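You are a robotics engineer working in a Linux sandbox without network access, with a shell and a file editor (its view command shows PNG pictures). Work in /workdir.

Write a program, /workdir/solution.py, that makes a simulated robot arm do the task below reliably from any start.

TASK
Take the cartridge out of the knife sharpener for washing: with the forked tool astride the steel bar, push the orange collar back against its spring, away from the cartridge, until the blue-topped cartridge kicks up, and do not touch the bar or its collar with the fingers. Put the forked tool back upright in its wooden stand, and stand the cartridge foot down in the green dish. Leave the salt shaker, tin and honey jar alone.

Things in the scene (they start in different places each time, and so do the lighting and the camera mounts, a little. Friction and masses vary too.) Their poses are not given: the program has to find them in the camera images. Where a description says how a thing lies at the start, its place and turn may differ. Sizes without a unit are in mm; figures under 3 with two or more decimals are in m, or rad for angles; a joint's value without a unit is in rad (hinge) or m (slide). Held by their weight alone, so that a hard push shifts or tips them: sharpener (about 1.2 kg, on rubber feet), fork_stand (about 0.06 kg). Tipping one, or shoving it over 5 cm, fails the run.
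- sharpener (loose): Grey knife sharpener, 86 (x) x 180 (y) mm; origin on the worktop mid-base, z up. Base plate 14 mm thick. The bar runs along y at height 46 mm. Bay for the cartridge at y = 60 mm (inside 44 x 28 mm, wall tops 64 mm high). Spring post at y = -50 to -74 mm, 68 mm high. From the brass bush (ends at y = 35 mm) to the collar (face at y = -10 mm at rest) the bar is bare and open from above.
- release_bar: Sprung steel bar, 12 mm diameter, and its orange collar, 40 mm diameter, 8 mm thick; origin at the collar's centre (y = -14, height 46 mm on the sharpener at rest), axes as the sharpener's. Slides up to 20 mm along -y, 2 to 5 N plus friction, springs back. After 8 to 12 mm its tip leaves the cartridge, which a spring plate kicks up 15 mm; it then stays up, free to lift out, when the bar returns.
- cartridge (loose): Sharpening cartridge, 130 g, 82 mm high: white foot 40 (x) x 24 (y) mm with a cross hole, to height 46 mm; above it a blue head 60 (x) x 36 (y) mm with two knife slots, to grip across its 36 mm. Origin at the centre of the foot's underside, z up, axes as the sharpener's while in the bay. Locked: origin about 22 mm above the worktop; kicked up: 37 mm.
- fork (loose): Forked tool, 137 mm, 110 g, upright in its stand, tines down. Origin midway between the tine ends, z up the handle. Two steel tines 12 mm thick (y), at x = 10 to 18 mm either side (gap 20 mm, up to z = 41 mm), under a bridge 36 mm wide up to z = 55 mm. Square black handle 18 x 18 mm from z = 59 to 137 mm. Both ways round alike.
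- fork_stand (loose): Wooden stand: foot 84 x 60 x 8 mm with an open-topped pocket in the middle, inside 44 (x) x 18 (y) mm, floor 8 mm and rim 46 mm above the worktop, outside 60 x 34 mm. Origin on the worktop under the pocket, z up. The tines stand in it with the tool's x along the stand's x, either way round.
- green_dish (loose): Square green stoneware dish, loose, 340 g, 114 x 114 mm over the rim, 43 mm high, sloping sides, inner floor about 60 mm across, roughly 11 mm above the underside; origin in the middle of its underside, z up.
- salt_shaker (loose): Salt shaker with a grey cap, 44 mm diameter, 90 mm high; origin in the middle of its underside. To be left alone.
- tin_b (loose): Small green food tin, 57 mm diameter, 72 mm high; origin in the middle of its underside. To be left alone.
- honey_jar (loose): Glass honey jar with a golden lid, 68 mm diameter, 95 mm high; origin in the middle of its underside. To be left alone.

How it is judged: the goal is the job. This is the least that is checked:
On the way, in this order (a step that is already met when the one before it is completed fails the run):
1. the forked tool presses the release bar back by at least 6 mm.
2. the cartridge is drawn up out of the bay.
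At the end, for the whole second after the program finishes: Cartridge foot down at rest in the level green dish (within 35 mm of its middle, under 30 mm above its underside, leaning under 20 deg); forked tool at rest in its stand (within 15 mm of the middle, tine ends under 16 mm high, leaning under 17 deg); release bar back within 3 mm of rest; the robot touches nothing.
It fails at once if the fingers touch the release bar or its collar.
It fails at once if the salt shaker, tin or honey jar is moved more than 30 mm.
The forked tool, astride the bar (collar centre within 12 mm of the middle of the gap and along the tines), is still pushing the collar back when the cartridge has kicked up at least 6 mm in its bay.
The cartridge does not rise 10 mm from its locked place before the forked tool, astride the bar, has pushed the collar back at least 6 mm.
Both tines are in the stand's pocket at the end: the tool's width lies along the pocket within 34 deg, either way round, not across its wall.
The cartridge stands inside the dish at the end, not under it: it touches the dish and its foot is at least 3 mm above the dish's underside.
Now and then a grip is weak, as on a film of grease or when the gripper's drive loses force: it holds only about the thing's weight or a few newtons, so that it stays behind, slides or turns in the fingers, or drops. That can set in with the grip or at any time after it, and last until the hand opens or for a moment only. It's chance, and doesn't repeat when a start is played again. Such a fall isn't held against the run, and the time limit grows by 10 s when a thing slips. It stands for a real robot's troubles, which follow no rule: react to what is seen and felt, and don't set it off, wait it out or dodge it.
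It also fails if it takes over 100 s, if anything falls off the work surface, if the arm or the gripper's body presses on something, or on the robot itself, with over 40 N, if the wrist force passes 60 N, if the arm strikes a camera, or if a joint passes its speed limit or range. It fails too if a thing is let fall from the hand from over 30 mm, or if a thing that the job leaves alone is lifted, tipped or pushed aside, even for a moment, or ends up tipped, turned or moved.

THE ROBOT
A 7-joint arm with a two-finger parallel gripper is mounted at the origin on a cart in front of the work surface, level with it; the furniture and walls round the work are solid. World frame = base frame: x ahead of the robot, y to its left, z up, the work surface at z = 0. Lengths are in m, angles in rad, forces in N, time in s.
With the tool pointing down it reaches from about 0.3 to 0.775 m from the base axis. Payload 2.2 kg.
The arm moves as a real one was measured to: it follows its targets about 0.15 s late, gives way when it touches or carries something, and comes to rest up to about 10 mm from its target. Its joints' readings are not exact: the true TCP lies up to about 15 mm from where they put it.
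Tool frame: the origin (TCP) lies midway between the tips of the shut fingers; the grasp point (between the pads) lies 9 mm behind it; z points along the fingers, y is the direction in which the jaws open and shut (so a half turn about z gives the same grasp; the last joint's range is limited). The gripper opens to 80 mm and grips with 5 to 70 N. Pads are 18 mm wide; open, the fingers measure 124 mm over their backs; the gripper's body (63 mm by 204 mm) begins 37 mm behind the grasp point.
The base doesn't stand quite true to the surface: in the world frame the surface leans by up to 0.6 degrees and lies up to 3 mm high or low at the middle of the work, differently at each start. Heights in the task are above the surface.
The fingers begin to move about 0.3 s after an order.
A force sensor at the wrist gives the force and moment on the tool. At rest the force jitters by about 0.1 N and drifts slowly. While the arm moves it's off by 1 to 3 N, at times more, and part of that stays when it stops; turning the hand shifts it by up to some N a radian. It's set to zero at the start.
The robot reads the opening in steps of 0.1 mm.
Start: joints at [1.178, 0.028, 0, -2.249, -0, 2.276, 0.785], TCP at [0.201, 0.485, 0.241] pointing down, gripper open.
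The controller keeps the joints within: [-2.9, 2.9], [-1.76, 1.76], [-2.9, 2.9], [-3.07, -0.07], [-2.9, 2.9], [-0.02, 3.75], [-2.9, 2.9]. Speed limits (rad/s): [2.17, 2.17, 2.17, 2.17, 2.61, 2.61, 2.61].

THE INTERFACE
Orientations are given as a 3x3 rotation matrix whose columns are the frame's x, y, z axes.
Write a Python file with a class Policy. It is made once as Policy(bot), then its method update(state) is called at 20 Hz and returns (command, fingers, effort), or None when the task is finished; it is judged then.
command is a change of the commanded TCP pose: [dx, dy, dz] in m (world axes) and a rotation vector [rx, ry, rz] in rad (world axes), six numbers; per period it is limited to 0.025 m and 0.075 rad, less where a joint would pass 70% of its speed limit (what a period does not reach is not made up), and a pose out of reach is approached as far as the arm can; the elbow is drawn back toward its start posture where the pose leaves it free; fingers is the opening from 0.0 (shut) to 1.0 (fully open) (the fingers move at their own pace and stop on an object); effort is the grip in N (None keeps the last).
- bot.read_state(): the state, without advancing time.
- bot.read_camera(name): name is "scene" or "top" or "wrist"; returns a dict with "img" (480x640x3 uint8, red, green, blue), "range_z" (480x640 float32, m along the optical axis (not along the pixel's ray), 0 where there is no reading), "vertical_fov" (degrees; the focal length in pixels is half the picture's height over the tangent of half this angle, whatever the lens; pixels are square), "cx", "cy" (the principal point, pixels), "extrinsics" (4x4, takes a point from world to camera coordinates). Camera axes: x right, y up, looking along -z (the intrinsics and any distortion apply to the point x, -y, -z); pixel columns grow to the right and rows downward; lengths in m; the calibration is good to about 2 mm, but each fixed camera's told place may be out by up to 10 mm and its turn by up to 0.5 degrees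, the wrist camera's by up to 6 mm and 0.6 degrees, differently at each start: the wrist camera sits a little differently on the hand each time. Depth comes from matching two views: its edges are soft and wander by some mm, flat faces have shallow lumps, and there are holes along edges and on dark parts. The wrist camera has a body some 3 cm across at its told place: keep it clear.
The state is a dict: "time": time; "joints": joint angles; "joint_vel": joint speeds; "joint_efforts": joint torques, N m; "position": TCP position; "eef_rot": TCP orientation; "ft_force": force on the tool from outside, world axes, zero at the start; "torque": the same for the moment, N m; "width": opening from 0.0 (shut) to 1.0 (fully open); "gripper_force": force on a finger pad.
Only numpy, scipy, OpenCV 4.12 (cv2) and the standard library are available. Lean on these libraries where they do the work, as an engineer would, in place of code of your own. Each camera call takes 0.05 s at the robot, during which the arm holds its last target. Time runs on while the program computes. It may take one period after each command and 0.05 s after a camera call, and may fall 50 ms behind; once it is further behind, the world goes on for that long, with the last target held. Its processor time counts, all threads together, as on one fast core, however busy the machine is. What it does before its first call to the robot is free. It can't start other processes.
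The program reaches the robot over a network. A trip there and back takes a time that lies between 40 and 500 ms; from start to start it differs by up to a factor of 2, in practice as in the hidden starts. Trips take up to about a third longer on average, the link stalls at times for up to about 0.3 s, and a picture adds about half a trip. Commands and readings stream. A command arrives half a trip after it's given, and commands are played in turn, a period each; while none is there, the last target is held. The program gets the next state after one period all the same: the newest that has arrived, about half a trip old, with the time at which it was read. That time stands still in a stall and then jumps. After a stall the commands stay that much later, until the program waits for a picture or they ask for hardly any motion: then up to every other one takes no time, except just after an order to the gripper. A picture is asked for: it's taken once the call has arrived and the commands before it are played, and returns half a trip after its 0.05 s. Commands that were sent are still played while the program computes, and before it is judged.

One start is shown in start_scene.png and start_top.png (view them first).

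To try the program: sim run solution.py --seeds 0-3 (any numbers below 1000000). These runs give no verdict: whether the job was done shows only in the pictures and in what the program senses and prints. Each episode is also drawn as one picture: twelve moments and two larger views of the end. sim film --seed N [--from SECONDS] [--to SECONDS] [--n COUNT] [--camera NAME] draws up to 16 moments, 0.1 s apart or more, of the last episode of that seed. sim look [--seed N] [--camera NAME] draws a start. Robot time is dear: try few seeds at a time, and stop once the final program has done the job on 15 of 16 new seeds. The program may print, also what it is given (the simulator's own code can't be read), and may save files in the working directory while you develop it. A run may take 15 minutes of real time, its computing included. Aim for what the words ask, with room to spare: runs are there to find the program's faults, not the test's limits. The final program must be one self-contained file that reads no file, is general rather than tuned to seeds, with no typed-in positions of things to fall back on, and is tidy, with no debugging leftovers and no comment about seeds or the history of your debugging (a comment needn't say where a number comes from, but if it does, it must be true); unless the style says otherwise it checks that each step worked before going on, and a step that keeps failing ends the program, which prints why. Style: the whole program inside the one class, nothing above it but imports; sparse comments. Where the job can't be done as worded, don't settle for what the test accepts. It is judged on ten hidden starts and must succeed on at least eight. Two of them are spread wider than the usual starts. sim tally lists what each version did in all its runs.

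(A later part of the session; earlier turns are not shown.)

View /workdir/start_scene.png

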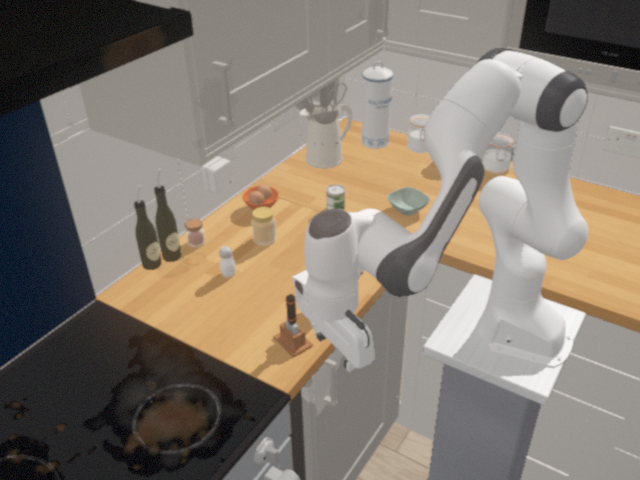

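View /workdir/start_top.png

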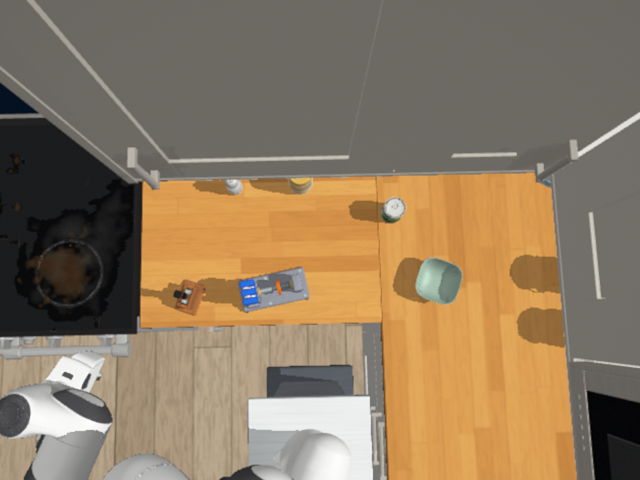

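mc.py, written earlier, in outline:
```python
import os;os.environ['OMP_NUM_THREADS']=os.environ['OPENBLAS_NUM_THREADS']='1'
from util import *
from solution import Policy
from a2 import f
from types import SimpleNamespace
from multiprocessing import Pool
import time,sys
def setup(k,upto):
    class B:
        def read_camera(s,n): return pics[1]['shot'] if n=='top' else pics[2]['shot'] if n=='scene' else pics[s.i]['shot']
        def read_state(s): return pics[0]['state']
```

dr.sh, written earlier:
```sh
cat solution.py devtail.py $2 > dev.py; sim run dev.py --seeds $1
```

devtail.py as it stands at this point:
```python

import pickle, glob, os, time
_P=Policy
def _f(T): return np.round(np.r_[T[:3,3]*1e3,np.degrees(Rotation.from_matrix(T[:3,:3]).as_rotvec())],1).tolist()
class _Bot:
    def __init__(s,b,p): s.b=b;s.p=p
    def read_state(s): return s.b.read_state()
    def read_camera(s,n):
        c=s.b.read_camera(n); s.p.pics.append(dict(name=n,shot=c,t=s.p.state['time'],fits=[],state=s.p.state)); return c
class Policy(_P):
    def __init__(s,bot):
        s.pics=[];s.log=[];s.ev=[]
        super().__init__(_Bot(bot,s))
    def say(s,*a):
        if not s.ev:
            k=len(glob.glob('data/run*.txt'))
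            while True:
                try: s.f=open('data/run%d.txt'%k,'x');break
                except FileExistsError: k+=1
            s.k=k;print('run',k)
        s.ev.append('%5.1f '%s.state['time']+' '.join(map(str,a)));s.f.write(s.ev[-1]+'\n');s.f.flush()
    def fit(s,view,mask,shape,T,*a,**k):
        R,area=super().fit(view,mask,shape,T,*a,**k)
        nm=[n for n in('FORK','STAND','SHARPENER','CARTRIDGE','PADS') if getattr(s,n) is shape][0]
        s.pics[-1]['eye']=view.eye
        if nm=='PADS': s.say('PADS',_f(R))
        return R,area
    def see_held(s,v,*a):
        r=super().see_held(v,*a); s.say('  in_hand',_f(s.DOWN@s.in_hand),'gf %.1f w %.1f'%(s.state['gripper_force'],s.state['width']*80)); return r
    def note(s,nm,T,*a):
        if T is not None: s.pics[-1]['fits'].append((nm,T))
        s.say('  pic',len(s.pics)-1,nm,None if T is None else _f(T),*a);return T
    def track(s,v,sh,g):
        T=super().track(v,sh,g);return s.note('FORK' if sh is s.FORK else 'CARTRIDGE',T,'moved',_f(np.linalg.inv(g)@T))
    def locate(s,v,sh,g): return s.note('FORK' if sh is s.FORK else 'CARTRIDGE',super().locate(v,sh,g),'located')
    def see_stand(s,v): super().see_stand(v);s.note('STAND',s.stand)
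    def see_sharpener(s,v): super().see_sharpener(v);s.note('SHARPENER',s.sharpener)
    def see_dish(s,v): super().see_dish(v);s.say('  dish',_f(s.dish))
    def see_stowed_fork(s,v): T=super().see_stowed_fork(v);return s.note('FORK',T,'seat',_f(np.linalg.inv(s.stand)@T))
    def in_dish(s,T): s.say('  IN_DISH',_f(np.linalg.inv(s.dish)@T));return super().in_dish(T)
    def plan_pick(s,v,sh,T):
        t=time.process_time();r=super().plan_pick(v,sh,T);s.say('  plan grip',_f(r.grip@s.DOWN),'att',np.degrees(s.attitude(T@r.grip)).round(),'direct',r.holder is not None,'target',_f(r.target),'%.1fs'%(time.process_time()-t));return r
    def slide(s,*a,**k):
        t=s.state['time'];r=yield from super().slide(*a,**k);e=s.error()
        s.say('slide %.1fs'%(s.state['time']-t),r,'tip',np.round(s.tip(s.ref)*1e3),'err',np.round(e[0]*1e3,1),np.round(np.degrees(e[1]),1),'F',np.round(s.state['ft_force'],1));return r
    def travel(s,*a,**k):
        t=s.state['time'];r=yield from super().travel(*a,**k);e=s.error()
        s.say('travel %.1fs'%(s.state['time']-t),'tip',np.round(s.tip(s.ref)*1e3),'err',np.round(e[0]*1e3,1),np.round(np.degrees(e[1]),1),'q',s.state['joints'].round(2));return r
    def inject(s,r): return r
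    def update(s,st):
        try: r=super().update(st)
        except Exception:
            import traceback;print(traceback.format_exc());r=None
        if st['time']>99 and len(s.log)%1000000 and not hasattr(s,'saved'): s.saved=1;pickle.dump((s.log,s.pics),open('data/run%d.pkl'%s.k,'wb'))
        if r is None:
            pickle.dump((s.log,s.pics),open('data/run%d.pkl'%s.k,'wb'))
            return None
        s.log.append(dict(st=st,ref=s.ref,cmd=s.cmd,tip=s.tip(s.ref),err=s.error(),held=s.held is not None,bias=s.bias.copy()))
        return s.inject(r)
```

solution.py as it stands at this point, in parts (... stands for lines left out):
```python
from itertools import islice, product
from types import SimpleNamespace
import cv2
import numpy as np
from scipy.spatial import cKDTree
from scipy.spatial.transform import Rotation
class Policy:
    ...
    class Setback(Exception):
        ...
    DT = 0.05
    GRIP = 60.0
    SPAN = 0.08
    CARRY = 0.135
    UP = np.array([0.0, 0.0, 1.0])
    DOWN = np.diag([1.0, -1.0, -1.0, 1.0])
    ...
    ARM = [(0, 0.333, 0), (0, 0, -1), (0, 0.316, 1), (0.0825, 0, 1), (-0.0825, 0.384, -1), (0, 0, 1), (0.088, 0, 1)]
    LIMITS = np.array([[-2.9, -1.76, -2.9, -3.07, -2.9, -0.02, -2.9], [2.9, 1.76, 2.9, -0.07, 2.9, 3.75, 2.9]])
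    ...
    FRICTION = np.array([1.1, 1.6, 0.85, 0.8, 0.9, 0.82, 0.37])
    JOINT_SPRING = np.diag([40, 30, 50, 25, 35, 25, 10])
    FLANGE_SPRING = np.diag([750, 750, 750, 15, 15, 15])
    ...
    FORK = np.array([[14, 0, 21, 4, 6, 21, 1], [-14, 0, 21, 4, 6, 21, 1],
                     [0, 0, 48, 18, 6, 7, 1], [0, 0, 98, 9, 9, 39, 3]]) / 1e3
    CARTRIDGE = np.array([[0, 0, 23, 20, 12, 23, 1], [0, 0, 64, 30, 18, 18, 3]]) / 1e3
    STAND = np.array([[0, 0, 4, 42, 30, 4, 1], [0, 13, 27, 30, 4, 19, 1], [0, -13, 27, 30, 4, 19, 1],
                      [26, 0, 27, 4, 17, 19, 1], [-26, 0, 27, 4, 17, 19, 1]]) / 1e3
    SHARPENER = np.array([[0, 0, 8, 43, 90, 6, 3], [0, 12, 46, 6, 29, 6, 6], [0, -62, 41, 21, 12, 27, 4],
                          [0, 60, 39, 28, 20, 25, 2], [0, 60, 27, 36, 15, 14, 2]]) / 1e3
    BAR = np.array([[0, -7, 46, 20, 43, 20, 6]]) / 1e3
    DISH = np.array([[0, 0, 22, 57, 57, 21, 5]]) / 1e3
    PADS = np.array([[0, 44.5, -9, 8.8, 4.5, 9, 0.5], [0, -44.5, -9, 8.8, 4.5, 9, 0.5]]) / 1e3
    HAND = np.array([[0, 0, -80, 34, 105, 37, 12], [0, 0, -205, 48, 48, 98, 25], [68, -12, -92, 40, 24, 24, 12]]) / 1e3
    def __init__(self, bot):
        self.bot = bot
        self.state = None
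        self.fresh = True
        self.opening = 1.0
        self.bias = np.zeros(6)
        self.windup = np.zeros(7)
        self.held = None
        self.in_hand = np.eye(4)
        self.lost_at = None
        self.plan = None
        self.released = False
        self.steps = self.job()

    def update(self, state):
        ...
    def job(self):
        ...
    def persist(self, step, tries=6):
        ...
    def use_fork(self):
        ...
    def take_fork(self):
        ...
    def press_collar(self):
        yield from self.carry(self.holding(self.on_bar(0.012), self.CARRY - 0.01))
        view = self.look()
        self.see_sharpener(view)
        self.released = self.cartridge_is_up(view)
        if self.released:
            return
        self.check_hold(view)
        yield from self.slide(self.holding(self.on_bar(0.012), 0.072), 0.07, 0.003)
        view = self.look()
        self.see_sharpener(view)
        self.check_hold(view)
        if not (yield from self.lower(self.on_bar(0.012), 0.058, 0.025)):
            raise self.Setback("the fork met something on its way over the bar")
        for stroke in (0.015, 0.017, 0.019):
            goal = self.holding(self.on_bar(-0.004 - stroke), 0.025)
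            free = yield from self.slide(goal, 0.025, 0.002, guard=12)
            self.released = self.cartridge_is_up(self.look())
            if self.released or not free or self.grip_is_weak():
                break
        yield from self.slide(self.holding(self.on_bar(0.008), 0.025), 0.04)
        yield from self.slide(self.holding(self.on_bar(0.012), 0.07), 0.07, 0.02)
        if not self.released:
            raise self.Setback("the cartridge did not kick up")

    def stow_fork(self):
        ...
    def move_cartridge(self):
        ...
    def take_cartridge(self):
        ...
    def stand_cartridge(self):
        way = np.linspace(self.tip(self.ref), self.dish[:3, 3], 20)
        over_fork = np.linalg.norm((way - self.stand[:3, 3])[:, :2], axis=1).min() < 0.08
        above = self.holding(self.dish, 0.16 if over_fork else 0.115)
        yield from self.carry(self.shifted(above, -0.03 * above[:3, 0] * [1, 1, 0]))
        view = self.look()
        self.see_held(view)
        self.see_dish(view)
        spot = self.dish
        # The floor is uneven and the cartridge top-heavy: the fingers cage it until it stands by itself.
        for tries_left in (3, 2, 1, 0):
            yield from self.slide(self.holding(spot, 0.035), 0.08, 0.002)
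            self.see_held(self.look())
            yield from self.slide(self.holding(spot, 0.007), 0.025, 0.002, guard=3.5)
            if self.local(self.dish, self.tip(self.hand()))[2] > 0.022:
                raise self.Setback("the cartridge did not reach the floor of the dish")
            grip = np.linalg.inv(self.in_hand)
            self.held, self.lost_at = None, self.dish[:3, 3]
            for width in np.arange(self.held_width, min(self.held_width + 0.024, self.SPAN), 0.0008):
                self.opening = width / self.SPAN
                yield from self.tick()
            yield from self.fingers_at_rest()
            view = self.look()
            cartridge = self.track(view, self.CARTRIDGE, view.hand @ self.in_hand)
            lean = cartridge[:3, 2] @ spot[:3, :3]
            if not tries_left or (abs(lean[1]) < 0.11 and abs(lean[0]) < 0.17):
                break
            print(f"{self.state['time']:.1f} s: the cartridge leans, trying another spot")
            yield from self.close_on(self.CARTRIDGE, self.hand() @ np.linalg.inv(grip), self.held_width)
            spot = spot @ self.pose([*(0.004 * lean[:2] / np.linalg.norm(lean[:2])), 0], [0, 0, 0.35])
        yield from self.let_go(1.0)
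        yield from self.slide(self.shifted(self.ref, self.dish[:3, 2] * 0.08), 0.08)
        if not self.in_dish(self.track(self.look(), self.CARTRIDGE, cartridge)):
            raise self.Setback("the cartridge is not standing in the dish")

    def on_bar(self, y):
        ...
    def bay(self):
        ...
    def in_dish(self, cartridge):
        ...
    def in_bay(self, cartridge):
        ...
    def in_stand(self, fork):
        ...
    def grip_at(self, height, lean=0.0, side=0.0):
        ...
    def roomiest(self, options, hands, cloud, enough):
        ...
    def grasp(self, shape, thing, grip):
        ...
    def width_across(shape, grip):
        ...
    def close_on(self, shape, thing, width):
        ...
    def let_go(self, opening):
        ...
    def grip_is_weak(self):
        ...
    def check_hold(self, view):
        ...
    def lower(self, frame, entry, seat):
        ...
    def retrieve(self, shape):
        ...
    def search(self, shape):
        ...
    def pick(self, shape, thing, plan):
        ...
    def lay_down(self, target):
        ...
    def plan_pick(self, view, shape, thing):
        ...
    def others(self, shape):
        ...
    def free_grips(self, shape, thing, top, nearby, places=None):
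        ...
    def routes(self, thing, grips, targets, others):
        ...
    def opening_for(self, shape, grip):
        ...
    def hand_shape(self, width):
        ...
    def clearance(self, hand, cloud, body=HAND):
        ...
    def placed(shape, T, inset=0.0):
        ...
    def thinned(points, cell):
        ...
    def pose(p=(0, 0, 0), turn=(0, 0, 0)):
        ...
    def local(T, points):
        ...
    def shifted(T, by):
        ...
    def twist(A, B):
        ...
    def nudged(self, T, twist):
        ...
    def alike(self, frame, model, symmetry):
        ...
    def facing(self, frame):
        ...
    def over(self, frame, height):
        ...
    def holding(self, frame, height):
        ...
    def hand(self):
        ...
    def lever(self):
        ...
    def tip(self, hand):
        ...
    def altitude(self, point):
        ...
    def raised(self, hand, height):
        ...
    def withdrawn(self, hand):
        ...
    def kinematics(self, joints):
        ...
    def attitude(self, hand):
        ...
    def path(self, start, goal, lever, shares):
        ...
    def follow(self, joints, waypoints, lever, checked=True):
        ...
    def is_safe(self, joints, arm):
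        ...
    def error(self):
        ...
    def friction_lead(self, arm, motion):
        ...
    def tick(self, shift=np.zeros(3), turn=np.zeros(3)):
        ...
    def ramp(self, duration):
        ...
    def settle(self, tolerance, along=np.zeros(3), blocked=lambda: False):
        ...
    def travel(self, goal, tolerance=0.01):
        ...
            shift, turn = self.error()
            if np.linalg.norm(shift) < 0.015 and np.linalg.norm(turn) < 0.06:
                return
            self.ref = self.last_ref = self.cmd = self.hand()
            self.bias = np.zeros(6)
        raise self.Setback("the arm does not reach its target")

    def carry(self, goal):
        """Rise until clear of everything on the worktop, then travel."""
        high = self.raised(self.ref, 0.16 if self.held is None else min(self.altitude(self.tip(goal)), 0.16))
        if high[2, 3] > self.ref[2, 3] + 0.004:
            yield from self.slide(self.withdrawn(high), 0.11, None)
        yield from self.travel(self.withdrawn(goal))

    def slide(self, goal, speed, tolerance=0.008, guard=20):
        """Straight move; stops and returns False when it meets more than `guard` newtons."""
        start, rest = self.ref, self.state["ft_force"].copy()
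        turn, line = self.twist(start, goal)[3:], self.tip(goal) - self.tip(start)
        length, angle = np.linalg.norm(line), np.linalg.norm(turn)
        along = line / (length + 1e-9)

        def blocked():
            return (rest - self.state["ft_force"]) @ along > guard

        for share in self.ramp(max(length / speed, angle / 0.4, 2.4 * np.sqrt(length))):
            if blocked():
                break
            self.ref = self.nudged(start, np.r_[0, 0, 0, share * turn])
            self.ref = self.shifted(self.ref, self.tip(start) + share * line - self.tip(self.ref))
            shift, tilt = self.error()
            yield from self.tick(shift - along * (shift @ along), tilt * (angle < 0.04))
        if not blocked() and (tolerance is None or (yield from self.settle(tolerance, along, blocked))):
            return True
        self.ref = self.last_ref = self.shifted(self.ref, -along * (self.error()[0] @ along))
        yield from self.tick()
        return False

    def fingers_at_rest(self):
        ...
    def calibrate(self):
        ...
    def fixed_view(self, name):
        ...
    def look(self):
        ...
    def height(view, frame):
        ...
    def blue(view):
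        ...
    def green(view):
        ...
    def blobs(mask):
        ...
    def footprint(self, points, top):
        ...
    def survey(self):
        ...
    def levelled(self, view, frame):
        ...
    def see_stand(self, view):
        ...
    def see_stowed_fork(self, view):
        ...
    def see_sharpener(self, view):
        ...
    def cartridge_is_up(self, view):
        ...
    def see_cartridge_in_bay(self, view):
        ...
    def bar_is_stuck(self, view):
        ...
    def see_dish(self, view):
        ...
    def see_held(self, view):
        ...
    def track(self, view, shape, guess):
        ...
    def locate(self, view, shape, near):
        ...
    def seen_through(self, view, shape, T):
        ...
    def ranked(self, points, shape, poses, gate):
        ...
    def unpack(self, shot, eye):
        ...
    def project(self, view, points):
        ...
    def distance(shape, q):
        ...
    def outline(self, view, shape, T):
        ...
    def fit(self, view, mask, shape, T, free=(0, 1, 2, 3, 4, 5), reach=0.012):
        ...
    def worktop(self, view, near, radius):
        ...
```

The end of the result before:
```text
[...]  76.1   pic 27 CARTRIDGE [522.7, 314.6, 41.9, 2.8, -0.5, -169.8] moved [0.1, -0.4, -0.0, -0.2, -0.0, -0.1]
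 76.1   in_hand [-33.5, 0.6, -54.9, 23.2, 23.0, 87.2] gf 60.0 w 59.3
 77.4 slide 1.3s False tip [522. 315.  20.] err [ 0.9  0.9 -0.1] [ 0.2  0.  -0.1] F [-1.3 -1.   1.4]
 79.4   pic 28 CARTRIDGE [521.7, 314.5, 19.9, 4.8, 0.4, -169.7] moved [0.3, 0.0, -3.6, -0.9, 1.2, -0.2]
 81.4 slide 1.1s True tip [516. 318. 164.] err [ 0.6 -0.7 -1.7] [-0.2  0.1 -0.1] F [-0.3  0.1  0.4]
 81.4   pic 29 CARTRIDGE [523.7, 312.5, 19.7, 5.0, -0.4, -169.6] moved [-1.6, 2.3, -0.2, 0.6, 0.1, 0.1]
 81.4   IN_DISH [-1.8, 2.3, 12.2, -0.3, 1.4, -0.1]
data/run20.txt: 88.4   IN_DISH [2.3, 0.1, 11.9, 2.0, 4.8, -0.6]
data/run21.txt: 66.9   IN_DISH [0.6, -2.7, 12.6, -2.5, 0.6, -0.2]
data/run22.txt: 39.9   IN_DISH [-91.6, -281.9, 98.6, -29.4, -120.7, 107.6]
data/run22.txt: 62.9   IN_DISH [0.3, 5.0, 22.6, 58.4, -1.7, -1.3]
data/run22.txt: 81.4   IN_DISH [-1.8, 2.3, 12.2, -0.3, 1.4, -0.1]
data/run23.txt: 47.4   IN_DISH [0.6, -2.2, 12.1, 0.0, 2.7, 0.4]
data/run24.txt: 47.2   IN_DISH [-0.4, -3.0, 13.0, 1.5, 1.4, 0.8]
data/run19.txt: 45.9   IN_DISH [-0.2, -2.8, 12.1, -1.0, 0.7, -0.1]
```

```bash
cd /workdir; python3 - <<'E'
s=open('solution.py').read()
def cut(a,b,new):
    global s
    i=s.index(a);j=s.index(b,i);s=s[:i]+new+s[j:]
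def rep(a,b,n=1):
    global s
    assert s.count(a)==n,(a,s.count(a));s=s.replace(a,b)
rep('''            self.released = self.cartridge_is_up(self.look())
            if self.released or not free or self.grip_is_weak():
                break
''','''            view = self.look()
            self.released = self.cartridge_is_up(view)
            self.see_held(view)
            if self.released or not free or self.grip_is_weak():
                break
''')
cut('    def carry(','    def slide(','''    def carry(self, goal):
        """Rise until clear of everything on the worktop, then travel."""
        height = 0.16 if self.held is None else min(self.altitude(self.tip(goal)), 0.16)
        high = self.raised(self.ref, height)
        if high[2, 3] > self.ref[2, 3] + 0.004:
            if not np.array_equal(self.withdrawn(high), high):
                yield from self.slide(self.raised(self.ref, 0.15 if self.held is None else 0.072), 0.11, None)
            yield from self.slide(self.withdrawn(high), 0.11, None)
        yield from self.travel(self.withdrawn(goal))
        self.idle_force = self.state["ft_force"]

''')
rep('''            return (rest - self.state["ft_force"]) @ along > guard
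''','''            # Measured from the free-air reading too, so that backing off a contact does not count as one.
            return min((zero - self.state["ft_force"]) @ along for zero in (rest, self.idle_force)) > guard
''')
rep("        self.windup = np.zeros(7)\n","        self.windup = np.zeros(7)\n        self.idle_force = np.zeros(3)\n")
rep("-0.03 * above[:3, 0] * [1, 1, 0]","-0.045 * above[:3, 0] * [1, 1, 0]")
open('solution.py','w').write(s)
s=open('devtail.py').read()
s=s.replace("dict(name=n,shot=c,","dict(name=n,shot={**c,'range_z':c['range_z'].astype('f2' if n=='wrist' else 'f4')},").replace("pickle.dump((s.log,s.pics),","pickle.dump((s.log,s.pics[:3]+s.pics[3:][-32:]),")
open('devtail.py','w').write(s)
E
python3 - <<'E'
from mc import *
for k in(10,11,15,19,21,22,23,24):
    p,b,pics=setup(k,8);F=dict(pics[7]['fits'])['FORK'];b.i=7;p.state=pics[7]['state'];H=p.look().hand;ih=np.linalg.inv(H)@F
    b.i=8;p.state=pics[8]['state'];v=p.look();T=p.track(v,p.FORK,v.hand@ih)
    orange = v.solid & (cv2.inRange(v.hsv, (3, 200, 60), (15, 255, 255)) > 0);x,y,z=p.local(p.sharpener,v.cloud[orange]).T;c=y[(abs(x)<.02)&(abs(z-.063)<.005)&(abs(y+.02)<.025)]
    print(k,'moved',f(np.linalg.inv(v.hand@ih)@T),'in sharpener',f(np.linalg.inv(p.sharpener)@T),'collar back',(-14-np.median(c)*1e3).round(1))
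E
```

```text
10 moved [-0.1  0.4  0.   0.3  0.  -0.9] in sharpener [  1.1 -16.9  25.7   0.4  -0.2  -0.8] collar back 13.7
11 moved [ 0.4 -0.2 -0.1 -0.  -0.2 -0.3] in sharpener [ -0.4 -17.4  25.3   0.2  -0.1  -0.6] collar back 13.8
15 moved [ 0.   0.6 -0.   0.4  0.  -0.8] in sharpener [  0.8 -16.3  25.3   0.5  -0.1  -0.8] collar back 13.2
19 moved [-0.1  0.3 -0.   0.1  0.1 -0.4] in sharpener [  0.6 -16.8  25.5   0.3  -0.1  -0.4] collar back 13.4
21 moved [ 0.1  0.2 -0.2  0.3 -0.  -0.1] in sharpener [  1.2 -17.3  25.4   0.4  -0.2  -0.2] collar back 13.7
22 moved [-0.1 -0.3  0.2 -0.1  0.1 -0.5] in sharpener [ -0.1 -17.4  25.6  -0.    0.   -0.5] collar back 13.7
23 moved [ 0.4  0.5 -0.1  0.4 -0.2 -1. ] in sharpener [ -0.3 -16.7  25.5   0.5  -0.2  -1.2] collar back 13.7
24 moved [-0.1 -0.   0.2 -0.   0.   0.3] in sharpener [  0.3 -17.   25.7   0.1  -0.    0.1] collar back 13.3
```

```bash
cd /workdir; sed -i 's/for stroke in (0.015, 0.017, 0.019)/for stroke in (0.0165, 0.0185, 0.02)/' solution.py; awk 'length>120{print FILENAME": "FNR}' solution.py; sed -n 1,470p solution.py
```

```bash
cd /workdir; bash dr.sh 100-105 | grep -v -e drawn -e printed; for k in 25 26 27 28 29 30; do echo run $k $(grep -E "seat|IN_DISH" data/run$k.txt | tail -2 | sed 's/.*\(seat\|IN_DISH\)/\1/'); done
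```

```text
solution.py: 952
from itertools import islice, product
from types import SimpleNamespace

import cv2
import numpy as np
from scipy.spatial import cKDTree
from scipy.spatial.transform import Rotation


class Policy:
    """Frees the sharpener's cartridge with the fork, stows the fork and stands the cartridge in the dish."""

    class Setback(Exception):
        pass

    DT = 0.05
    GRIP = 60.0
    SPAN = 0.08
    CARRY = 0.135
    UP = np.array([0.0, 0.0, 1.0])
    DOWN = np.diag([1.0, -1.0, -1.0, 1.0])

    # Modified Denavit-Hartenberg rows: a, d, quarter turns of alpha.
    ARM = [(0, 0.333, 0), (0, 0, -1), (0, 0.316, 1), (0.0825, 0, 1), (-0.0825, 0.384, -1), (0, 0, 1), (0.088, 0, 1)]
    LIMITS = np.array([[-2.9, -1.76, -2.9, -3.07, -2.9, -0.02, -2.9], [2.9, 1.76, 2.9, -0.07, 2.9, 3.75, 2.9]])
    # Joint friction, and the springs in the joints and at the flange that pull the arm to its target.
    FRICTION = np.array([1.1, 1.6, 0.85, 0.8, 0.9, 0.82, 0.37])
    JOINT_SPRING = np.diag([40, 30, 50, 25, 35, 25, 10])
    FLANGE_SPRING = np.diag([750, 750, 750, 15, 15, 15])

    # Shapes are unions of rounded boxes: centre, half sizes, edge radius. A thing's last box is the part to grip.
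    FORK = np.array([[14, 0, 21, 4, 6, 21, 1], [-14, 0, 21, 4, 6, 21, 1],
                     [0, 0, 48, 18, 6, 7, 1], [0, 0, 98, 9, 9, 39, 3]]) / 1e3
    CARTRIDGE = np.array([[0, 0, 23, 20, 12, 23, 1], [0, 0, 64, 30, 18, 18, 3]]) / 1e3
    STAND = np.array([[0, 0, 4, 42, 30, 4, 1], [0, 13, 27, 30, 4, 19, 1], [0, -13, 27, 30, 4, 19, 1],
                      [26, 0, 27, 4, 17, 19, 1], [-26, 0, 27, 4, 17, 19, 1]]) / 1e3
    SHARPENER = np.array([[0, 0, 8, 43, 90, 6, 3], [0, 12, 46, 6, 29, 6, 6], [0, -62, 41, 21, 12, 27, 4],
                          [0, 60, 39, 28, 20, 25, 2], [0, 60, 27, 36, 15, 14, 2]]) / 1e3
    BAR = np.array([[0, -7, 46, 20, 43, 20, 6]]) / 1e3
    DISH = np.array([[0, 0, 22, 57, 57, 21, 5]]) / 1e3
    PADS = np.array([[0, 44.5, -9, 8.8, 4.5, 9, 0.5], [0, -44.5, -9, 8.8, 4.5, 9, 0.5]]) / 1e3
    HAND = np.array([[0, 0, -80, 34, 105, 37, 12], [0, 0, -205, 48, 48, 98, 25], [68, -12, -92, 40, 24, 24, 12]]) / 1e3

    def __init__(self, bot):
        self.bot = bot
        self.state = None
        self.fresh = True
        self.opening = 1.0
        self.bias = np.zeros(6)
        self.windup = np.zeros(7)
        self.idle_force = np.zeros(3)
        self.held = None
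        self.in_hand = np.eye(4)
        self.lost_at = None
        self.plan = None
        self.released = False
        self.steps = self.job()

    def update(self, state):
        self.fresh = self.state is None or state["time"] > self.state["time"]
        self.state = state
        try:
            return next(self.steps), self.opening, self.GRIP
        except StopIteration:
            return None
        except self.Setback as why:
            print(f"Giving up: {why}")
            return None

    # The job

    def job(self):
        self.ref = self.last_ref = self.cmd = self.hand()
        self.calibrate()
        self.survey()
        yield from self.persist(self.use_fork)
        yield from self.persist(self.move_cartridge)
        print(f"Done at {self.state['time']:.1f} s")

    def persist(self, step, tries=6):
        for _ in range(tries):
            try:
                return (yield from step())
            except self.Setback as why:
                print(f"{self.state['time']:.1f} s: {why}")
                reason = why
        raise self.Setback(f"{step.__name__} failed {tries} times, last because {reason}")

    def use_fork(self):
        if self.lost_at is not None:
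            yield from self.retrieve(self.FORK)
        if self.held is not None:
            yield from self.stow_fork()
        if not self.released:
            yield from self.take_fork()
            yield from self.press_collar()
            yield from self.stow_fork()

    def take_fork(self):
        self.opening = 0.6
        yield from self.carry(self.over(self.facing(self.stand), 0.19))
        fork = self.see_stowed_fork(self.look())
        places = [fork @ self.pose([0, 0, 0.055]), self.on_bar(0) @ self.pose([0, 0, 0.07])]
        grips = [self.grip_at(0.11, lean) for lean in (0, -0.09, -0.18, -0.27)]
        grip = self.roomiest(grips, lambda g: [T @ g for T in places], self.overhead, 0.02)
        yield from self.travel(self.shifted(fork @ grip, fork[:3, 2] * 0.055), 0.004)
        fork = self.see_stowed_fork(self.look())
        yield from self.grasp(self.FORK, fork, grip)
        yield from self.slide(self.shifted(self.ref, self.stand[:3, 2] * 0.052), 0.04)
        self.check_hold(self.look())

    def press_collar(self):
        yield from self.carry(self.holding(self.on_bar(0.012), self.CARRY - 0.01))
        view = self.look()
        self.see_sharpener(view)
        self.released = self.cartridge_is_up(view)
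        if self.released:
            return
        self.check_hold(view)
        yield from self.slide(self.holding(self.on_bar(0.012), 0.072), 0.07, 0.003)
        view = self.look()
        self.see_sharpener(view)
        self.check_hold(view)
        if not (yield from self.lower(self.on_bar(0.012), 0.058, 0.025)):
            raise self.Setback("the fork met something on its way over the bar")
        for stroke in (0.0165, 0.0185, 0.02):
            goal = self.holding(self.on_bar(-0.004 - stroke), 0.025)
            free = yield from self.slide(goal, 0.025, 0.002, guard=12)
            view = self.look()
            self.released = self.cartridge_is_up(view)
            self.see_held(view)
            if self.released or not free or self.grip_is_weak():
                break
        yield from self.slide(self.holding(self.on_bar(0.008), 0.025), 0.04)
        yield from self.slide(self.holding(self.on_bar(0.012), 0.07), 0.07, 0.02)
        if not self.released:
            raise self.Setback("the cartridge did not kick up")

    def stow_fork(self):
        if np.linalg.norm(self.tip(self.ref)[:2] - self.stand[:2, 3]) > 0.03:
            yield from self.carry(self.holding(self.stand, self.CARRY))
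            view = self.look()
            self.see_held(view)
            self.see_stand(view)
        yield from self.slide(self.holding(self.stand, 0.065), 0.07, 0.003)
        view = self.look()
        self.see_held(view)
        self.see_stand(view)
        if not (yield from self.lower(self.stand, 0.052, 0.008)):
            raise self.Setback("the fork did not go down into its pocket")
        yield from self.let_go(0.6)
        self.lost_at = self.stand[:3, 3]
        yield from self.slide(self.shifted(self.ref, self.stand[:3, 2] * (0.165 - self.altitude(self.ref[:3, 3]))), 0.1)
        self.see_stowed_fork(self.look())
        self.lost_at = None

    def move_cartridge(self):
        if self.lost_at is not None and (yield from self.retrieve(self.CARTRIDGE)):
            return
        if self.held is None:
            yield from self.take_cartridge()
        yield from self.stand_cartridge()

    def take_cartridge(self):
        self.opening = 0.85
        yield from self.carry(self.over(self.bay(), 0.17))
        cartridge = self.see_cartridge_in_bay(self.look())
        places = [cartridge, cartridge @ self.pose([0, 0, 0.045])]
        grips = [self.grip_at(height, lean) for lean in (0, -0.15, 0.15, -0.3, 0.3, -0.45) for height in (0.062, 0.072)]
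        around = np.vstack([self.room, self.placed(self.FORK, self.stand @ self.pose([0, 0, 0.008]))])
        grips.append(self.grip_at(0.064, 0, np.pi / 2))
        grip = self.roomiest(grips, lambda g: [T @ g for T in places], around, 0.012)
        self.opening = min(1.0, (self.width_across(self.CARTRIDGE, grip) + 0.032) / self.SPAN)
        yield from self.travel(self.shifted(cartridge @ grip, cartridge[:3, 2] * 0.045), 0.004)
        cartridge = self.see_cartridge_in_bay(self.look())
        yield from self.grasp(self.CARTRIDGE, cartridge, grip)
        if not (yield from self.slide(self.shifted(self.ref, self.sharpener[:3, 2] * 0.042), 0.035, guard=12)):
            yield from self.slide(cartridge @ grip, 0.035, guard=5)
            yield from self.let_go(1.0)
            raise self.Setback("the cartridge sticks in its bay")
        turns = [self.alike(self.dish, cartridge, 4) @ self.pose(turn=[0, 0, a]) for a in (0, 0.4, -0.4, 0.8, -0.8)]
        self.dish = self.roomiest(turns, lambda T: [self.holding(T, 0.011)], around, 0.012)
        view = self.look()
        self.see_held(view)
        if self.bar_is_stuck(view):
            print("The release bar has not sprung back; the cartridge is in the hand, so it is set down all the same")

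    def stand_cartridge(self):
        way = np.linspace(self.tip(self.ref), self.dish[:3, 3], 20)
        over_fork = np.linalg.norm((way - self.stand[:3, 3])[:, :2], axis=1).min() < 0.08
        above = self.holding(self.dish, 0.16 if over_fork else 0.115)
        yield from self.carry(self.shifted(above, -0.045 * above[:3, 0] * [1, 1, 0]))
        view = self.look()
        self.see_held(view)
        self.see_dish(view)
        spot = self.dish
        # The floor is uneven and the cartridge top-heavy: the fingers cage it until it stands by itself.
        for tries_left in (3, 2, 1, 0):
            yield from self.slide(self.holding(spot, 0.035), 0.08, 0.002)
            self.see_held(self.look())
            yield from self.slide(self.holding(spot, 0.007), 0.025, 0.002, guard=3.5)
            if self.local(self.dish, self.tip(self.hand()))[2] > 0.022:
                raise self.Setback("the cartridge did not reach the floor of the dish")
            grip = np.linalg.inv(self.in_hand)
            self.held, self.lost_at = None, self.dish[:3, 3]
            for width in np.arange(self.held_width, min(self.held_width + 0.024, self.SPAN), 0.0008):
                self.opening = width / self.SPAN
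                yield from self.tick()
            yield from self.fingers_at_rest()
            view = self.look()
            cartridge = self.track(view, self.CARTRIDGE, view.hand @ self.in_hand)
            lean = cartridge[:3, 2] @ spot[:3, :3]
            if not tries_left or (abs(lean[1]) < 0.11 and abs(lean[0]) < 0.17):
                break
            print(f"{self.state['time']:.1f} s: the cartridge leans, trying another spot")
            yield from self.close_on(self.CARTRIDGE, self.hand() @ np.linalg.inv(grip), self.held_width)
            spot = spot @ self.pose([*(0.004 * lean[:2] / np.linalg.norm(lean[:2])), 0], [0, 0, 0.35])
        yield from self.let_go(1.0)
        yield from self.slide(self.shifted(self.ref, self.dish[:3, 2] * 0.08), 0.08)
        if not self.in_dish(self.track(self.look(), self.CARTRIDGE, cartridge)):
            raise self.Setback("the cartridge is not standing in the dish")

    def on_bar(self, y):
        return self.facing(self.sharpener @ self.pose([0, y, 0]))

    def bay(self):
        return self.on_bar(0.06)

    def in_dish(self, cartridge):
        seat = np.linalg.inv(self.dish) @ cartridge
        return np.linalg.norm(seat[:2, 3]) < 0.028 and seat[2, 3] < 0.024 and seat[2, 2] > 0.97

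    def in_bay(self, cartridge):
        seat = np.linalg.inv(self.bay()) @ cartridge
        return np.linalg.norm(seat[:2, 3]) < 0.012 and seat[2, 3] < 0.045 and seat[2, 2] > 0.975

    def in_stand(self, fork):
        seat = np.linalg.inv(self.stand) @ fork
        return np.linalg.norm(seat[:2, 3]) < 0.01 and seat[2, 3] < 0.015 and seat[2, 2] > 0.975

    # Gripping

    def grip_at(self, height, lean=0.0, side=0.0):
        """Hand pose on a thing, with the middle of the pads at `height` on its axis."""
        pads = self.pose([0, 0, height], [0, 0, side]) @ self.pose(turn=[0, lean, 0])
        return pads @ self.pose([0, 0, -0.009]) @ self.DOWN

    def roomiest(self, options, hands, cloud, enough):
        """The first option whose hand poses all stay `enough` off the cloud; failing that, the best."""
        return max(options, key=lambda option: min(enough, *(self.clearance(T, cloud) for T in hands(option))))

    def grasp(self, shape, thing, grip):
        goal = thing @ grip
        along = (goal - self.ref)[:3, 3]
        yield from self.slide(self.shifted(goal, -0.012 * along / np.linalg.norm(along)), 0.06, 0.002, guard=7)
        yield from self.slide(goal, 0.03, 0.0012, guard=7)
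        if np.linalg.norm((goal - self.hand())[:3, 3]) > 0.006:
            raise self.Setback("the fingers met something on the way down")
        yield from self.close_on(shape, thing, self.width_across(shape, grip))

    @staticmethod
    def width_across(shape, grip):
        return 2 * shape[-1, 3 + np.argmax(abs(grip[:2, 1]))]

    def close_on(self, shape, thing, width):
        before, self.opening = self.opening, 0.0
        yield from self.fingers_at_rest()
        if abs(self.state["width"] * self.SPAN - width) > 0.006 or self.grip_is_weak():
            yield from self.let_go(before)
            raise self.Setback("the fingers have no firm hold")
        self.held, self.held_width, self.lost_at = shape, width, None
        self.in_hand = np.linalg.inv(self.hand()) @ thing
        self.in_hand[1, 3] = 0
        self.as_gripped = self.in_hand

    def let_go(self, opening):
        self.held, self.opening = None, opening
        yield from self.fingers_at_rest()

    def grip_is_weak(self):
        return self.state["gripper_force"] < 0.75 * self.GRIP

    def check_hold(self, view):
        self.see_held(view)
        slip = np.linalg.inv(self.as_gripped) @ self.in_hand
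        if abs(slip[2, 3]) > 0.012 or slip[2, 2] < 0.985:
            raise self.Setback("the fork has slipped in the fingers")
        if self.grip_is_weak():
            raise self.Setback("the grip on the fork is weak")

    def lower(self, frame, entry, seat):
        """Line the held thing up at height `entry`, then take it down to `seat`; backs out if it cannot."""
        above = self.holding(frame, entry + 0.01)
        if (yield from self.slide(self.holding(frame, entry), 0.015, 0.001, guard=5)):
            yield from self.slide(self.holding(frame, seat), 0.03, 0.003, guard=5)
        if self.local(frame, self.tip(self.hand()))[2] < seat + 0.007:
            return True
        yield from self.slide(above, 0.05)
        return False

    # Picking up what has fallen

    def retrieve(self, shape):
        """Find a thing that got away and grip it, unless it stands in a holder. True if that is the dish."""
        for _ in range(3):
            if self.held is not None:
                yield from self.lay_down(self.plan.target)
            view, thing = yield from self.search(shape)
            if shape is self.CARTRIDGE and self.in_dish(thing):
                return True
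            if self.in_stand(thing) if shape is self.FORK else self.in_bay(thing):
                self.lost_at = None
                return False
            self.plan = self.plan_pick(view, shape, thing)
            yield from self.pick(shape, thing, self.plan)
            if self.lost_at is None:
                return False
        raise self.Setback("the fallen thing cannot be stood up")

    def search(self, shape):
        lookout = self.pose([*self.lost_at[:2], 0], [0, 0, np.arctan2(self.lost_at[1], self.lost_at[0]) / 2])
        if self.opening < 0.1:
            yield from self.let_go(0.6)
        for height in (0.22, 0.33):
            yield from self.carry(self.over(lookout, height))
            view = self.look()
            thing = self.locate(view, shape, self.lost_at)
            if thing is not None:
                self.lost_at = thing[:3] @ [*shape[-1, :3], 1]
                return view, thing
        raise self.Setback("the fallen thing is not in view")

    def pick(self, shape, thing, plan):
        self.opening = self.opening_for(shape, plan.grip) / self.SPAN
        yield from self.carry(self.raised(self.shifted(thing @ plan.grip, plan.back), 0.17))
        # The arm's readings err differently in the new posture, so look again on the way down.
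        for share in (1.8, 0.8):
            yield from self.slide(self.shifted(thing @ plan.grip, share * plan.back), 0.1, 0.004, guard=8)
            moved = self.track(self.look(), shape, thing) - thing
            thing = self.shifted(thing, moved[:3] @ plan.grip[:, 3])
        yield from self.grasp(shape, thing, plan.grip)
        if plan.holder is None:
            self.lost_at = thing[:3, 3]
        elif shape is self.FORK:
            self.stand = plan.holder
        else:
            self.dish = plan.holder
        yield from self.slide(self.shifted(self.ref, plan.back), 0.06, None, guard=15)
        yield from self.slide(self.withdrawn(self.raised(self.ref, self.CARRY)), 0.11)
        self.see_held(self.look())

    def lay_down(self, target):
        yield from self.carry(self.raised(self.holding(target, 0), self.CARRY))
        top = self.levelled(self.look(), target)
        goal = self.holding(target, 0)
        solids = np.vstack([self.placed(self.held, target), self.placed(self.hand_shape(self.held_width), goal)])
        goal = self.shifted(goal, self.UP * (0.001 - self.local(top, solids)[:, 2].min()))
        yield from self.slide(self.shifted(goal, 0.015 * self.UP), 0.1, None, guard=8)
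        yield from self.slide(goal, 0.03, 0.003, guard=4)
        self.lost_at = goal[:3, 3]
        yield from self.let_go(min(1.0, (self.held_width + 0.022) / self.SPAN))

    def plan_pick(self, view, shape, thing):
        """A pick after which the thing can be stood in its holder, or else laid where such a pick exists."""
        top = self.worktop(view, thing[:3, 3], 0.2)
        points = view.cloud[view.solid & (self.height(view, top) > 0.006)]
        nearby = self.thinned(points[np.linalg.norm(points - thing[:3, 3], axis=1) < 0.3], 0.004)
        others = self.others(shape)
        holder, turns, seat = (self.stand, 2, 0.008) if shape is self.FORK else (self.dish, 4, 0.011)
        seats = [holder @ self.pose([0, 0, seat], [0, 0, 2 * np.pi * k / turns]) for k in range(turns)]

        grips = list(self.free_grips(shape, thing, top, nearby))
        plans = list(islice(self.routes(thing, grips, seats, others), 8))
        if plans:
            plan = min(plans, key=lambda plan: plan.cost)
            plan.holder = plan.target @ self.pose([0, 0, -seat])
            return plan

        spots = sorted(self.spots, key=lambda spot: np.linalg.norm(spot - thing[:3, 3]))
        for spot, heading in product(spots[:10] if grips else [], (-2.3, -1.6, 3.0, -0.9)):
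            ground = self.pose([*spot[:2], top[2, 3]], [0, 0, np.arctan2(spot[1], spot[0]) + heading + np.pi / 2])
            flat = ground @ self.pose([0, 0, shape[-1, 4]], [np.pi / 2, 0, 0]) @ self.pose([0, 0, -0.7 * shape[-1, 2]])
            around = np.vstack([others, self.placed(shape, flat)])
            onward = self.routes(flat, self.free_grips(shape, flat, ground, around, 1), seats, others)
            if len(list(islice(onward, 2))) == 2:
                faces = [flat, flat @ self.pose(turn=[0, 0, np.pi])]
                if shape is self.FORK:
                    faces += [self.shifted(T @ self.pose(turn=[0, 0, np.pi / 2]), 0.009 * self.UP) for T in faces]
                for plan in self.routes(thing, grips, faces, others):
                    return plan
        raise self.Setback("the fallen thing lies where the hand cannot pick it up")

    def others(self, shape):
        """Points on the things of the job other than `shape`."""
        other = (self.CARTRIDGE, self.bay(), 0.037) if shape is self.FORK else (self.FORK, self.stand, 0.008)
        return np.vstack([self.placed(other[0], other[1] @ self.pose([0, 0, other[2]])),
                          self.placed(self.SHARPENER, self.sharpener), self.placed(self.BAR, self.sharpener),
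                          self.placed(self.STAND, self.stand), self.placed(self.DISH, self.dish)])

    def free_grips(self, shape, thing, top, nearby, places=None):
        """Grips on the thing as it lies that touch nothing else, the least tilted first."""
        heights = ((0.11, 0.098, 0.122, 0.085, 0.072) if shape is self.FORK else (0.064, 0.071, 0.057))[:places]
        options = []
        for side, lean, height in product(np.arange(4) * np.pi / 2, np.radians(np.arange(-130, 131, 10)), heights):
            hand = thing @ self.grip_at(height, lean, side)
            tilt = np.arccos(np.clip(-hand[2, 2], -1, 1))
            camera_on_top = hand[2, 0] > -0.4
            if tilt < 1.1 and camera_on_top:
                options.append((tilt ** 2 + min(lean ** 2, 1.3) + 10 * abs(height - heights[0]), hand))
        bar = self.placed(self.BAR, self.sharpener)
        for cost, hand in sorted(options, key=lambda option: option[0]):
            body = self.hand_shape(self.opening_for(shape, np.linalg.inv(thing) @ hand))
            up = self.UP - hand[:3, 1] * hand[2, 1]
            up /= np.linalg.norm(up)
            lowest = self.local(top, self.placed(body, hand))[:, 2].min()
            hand = self.shifted(hand, up * max(0.0025 - lowest, 0))
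            if lowest > -0.006 and all(self.clearance(self.shifted(hand, z * up), cloud, body) > margin
                                       for cloud, margin in ((nearby, 0.002), (bar, 0.006), (self.room, 0.015))
                                       for z in (0, 0.02, 0.055)):
                yield SimpleNamespace(cost=cost, grip=np.linalg.inv(thing) @ hand, back=0.055 * up, body=body)

    def routes(self, thing, grips, targets, others):
        """The pairs of a grip and a target pose for the thing that the arm can carry out."""
        for option in grips:
            hand, joints = thing @ option.grip, None
            for target in targets:
                low = target @ option.grip
                high = self.withdrawn(self.shifted(low, 0.13 * self.UP))
                if low[2, 2] > -0.48 or low[2, 3] < 0.05 and low[2, 0] < -0.4 or any(
                        self.clearance(T, cloud, option.body) < 0.012
                        for T in (low, high) for cloud in (others, self.room)):
                    continue
                if joints is None:
                    above = self.raised(self.shifted(hand, option.back), 0.17)
                    joints, effort = self.follow(self.state["joints"], [self.ref, self.withdrawn(above), hand],
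                                                 np.eye(4)[3])
                if effort == np.inf:
                    break
                route = [hand, self.withdrawn(self.shifted(hand, 0.13 * self.UP)), high, low]
                cost = option.cost + 0.1 * (effort + self.follow(joints, route, np.linalg.inv(option.grip)[:, 3])[1])
                if cost < np.inf:
                    yield SimpleNamespace(cost=cost, grip=option.grip, back=option.back, target=target, holder=None)

    def opening_for(self, shape, grip):
        return min(self.width_across(shape, grip) + 0.022, self.SPAN)

    def hand_shape(self, width):
        fingers = [[0, s * (width / 2 + y), z, x, y, h, 0.001] for s in (1, -1)
                   for x, y, z, h in ((0.009, 0.0075, -0.009, 0.009), (0.012, 0.012, -0.033, 0.013))]
        return np.vstack([self.HAND, fingers])

    def clearance(self, hand, cloud, body=HAND):
        q = self.local(hand, cloud)
        q = q[(abs(q - [0.03, 0, -0.15]) < [0.14, 0.17, 0.22]).all(1)]
        return self.distance(body, q)[0].min() if len(q) else np.inf

    @staticmethod
    def placed(shape, T, inset=0.0):
        """A grid of points through the shape at pose T."""
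        grid = np.array(list(product(np.linspace(-1, 1, 5), repeat=3)))
        return (shape[:, None, :3] + grid * (shape[:, None, 3:6] - inset)).reshape(-1, 3) @ T[:3, :3].T + T[:3, 3]

    @staticmethod
    def thinned(points, cell):
        keys = np.floor(points / cell).astype(np.int64) @ [1, 2 ** 20, 2 ** 40]
        return points[np.unique(keys, return_index=True)[1]].astype(float)

    # Poses

    @staticmethod
```

```text
seed 100: ran (52.98 s, 1.56 s of it while the program computed)
  peaks (forces smoothed over 0.04 s; joint_speed as a share of its limit): {'wrist_N': 7.16, 'joint_speed': 0.44}
    run 27
    42.1 s: the dish is not fully in view
    Done at 51.4 s
seed 101: ran (51.76 s, 1.6 s of it while the program computed)
  peaks (forces smoothed over 0.04 s; joint_speed as a share of its limit): {'wrist_N': 4.53, 'joint_speed': 0.4}
    run 25
    Done at 50.2 s
seed 102: ran (50.68 s, 1.57 s of it while the program computed)
  peaks (forces smoothed over 0.04 s; joint_speed as a share of its limit): {'wrist_N': 6.47, 'joint_speed': 0.34}
    run 28
    Done at 49.1 s
seed 103: ran (50.26 s, 1.6 s of it while the program computed)
  peaks (forces smoothed over 0.04 s; joint_speed as a share of its limit): {'wrist_N': 4.47, 'joint_speed': 0.36}
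    run 26
    Done at 48.7 s
seed 104: ran (48.48 s, 1.36 s of it while the program computed)
  peaks (forces smoothed over 0.04 s; joint_speed as a share of its limit): {'wrist_N': 4.19, 'joint_speed': 0.31}
    run 29
    Done at 46.9 s
seed 105: ran (53.68 s, 1.57 s of it while the program computed)
  peaks (forces smoothed over 0.04 s; joint_speed as a share of its limit): {'wrist_N': 4.82, 'joint_speed': 0.31}
    run 30
    Done at 52.0 s
6 run
run 25 seat [1.2, -1.5, 7.9, -0.2, -0.0, 0.0] IN_DISH [-0.4, -2.5, 13.1, -1.6, 2.8, 2.5]
run 26 seat [2.3, -1.5, 8.1, -0.3, -0.1, -0.0] IN_DISH [-1.5, -2.7, 12.8, 1.2, 2.9, -0.2]
run 27 seat [-0.6, -2.0, 8.1, -0.3, -0.1, 0.0] IN_DISH [2.9, -1.1, 12.2, 1.6, -0.3, -0.1]
run 28 seat [1.9, -0.1, 8.0, -0.4, 0.1, 0.0] IN_DISH [-0.2, -2.0, 11.6, -1.2, 1.3, 1.5]
run 29 seat [3.0, -0.9, 7.7, -0.4, -0.0, -0.0] IN_DISH [2.5, -2.6, 10.8, -1.4, 0.6, 1.7]
run 30 seat [0.6, -1.3, 7.5, -0.3, -0.2, -0.0] IN_DISH [2.3, 1.4, 12.2, -2.7, -1.9, -0.7]
```

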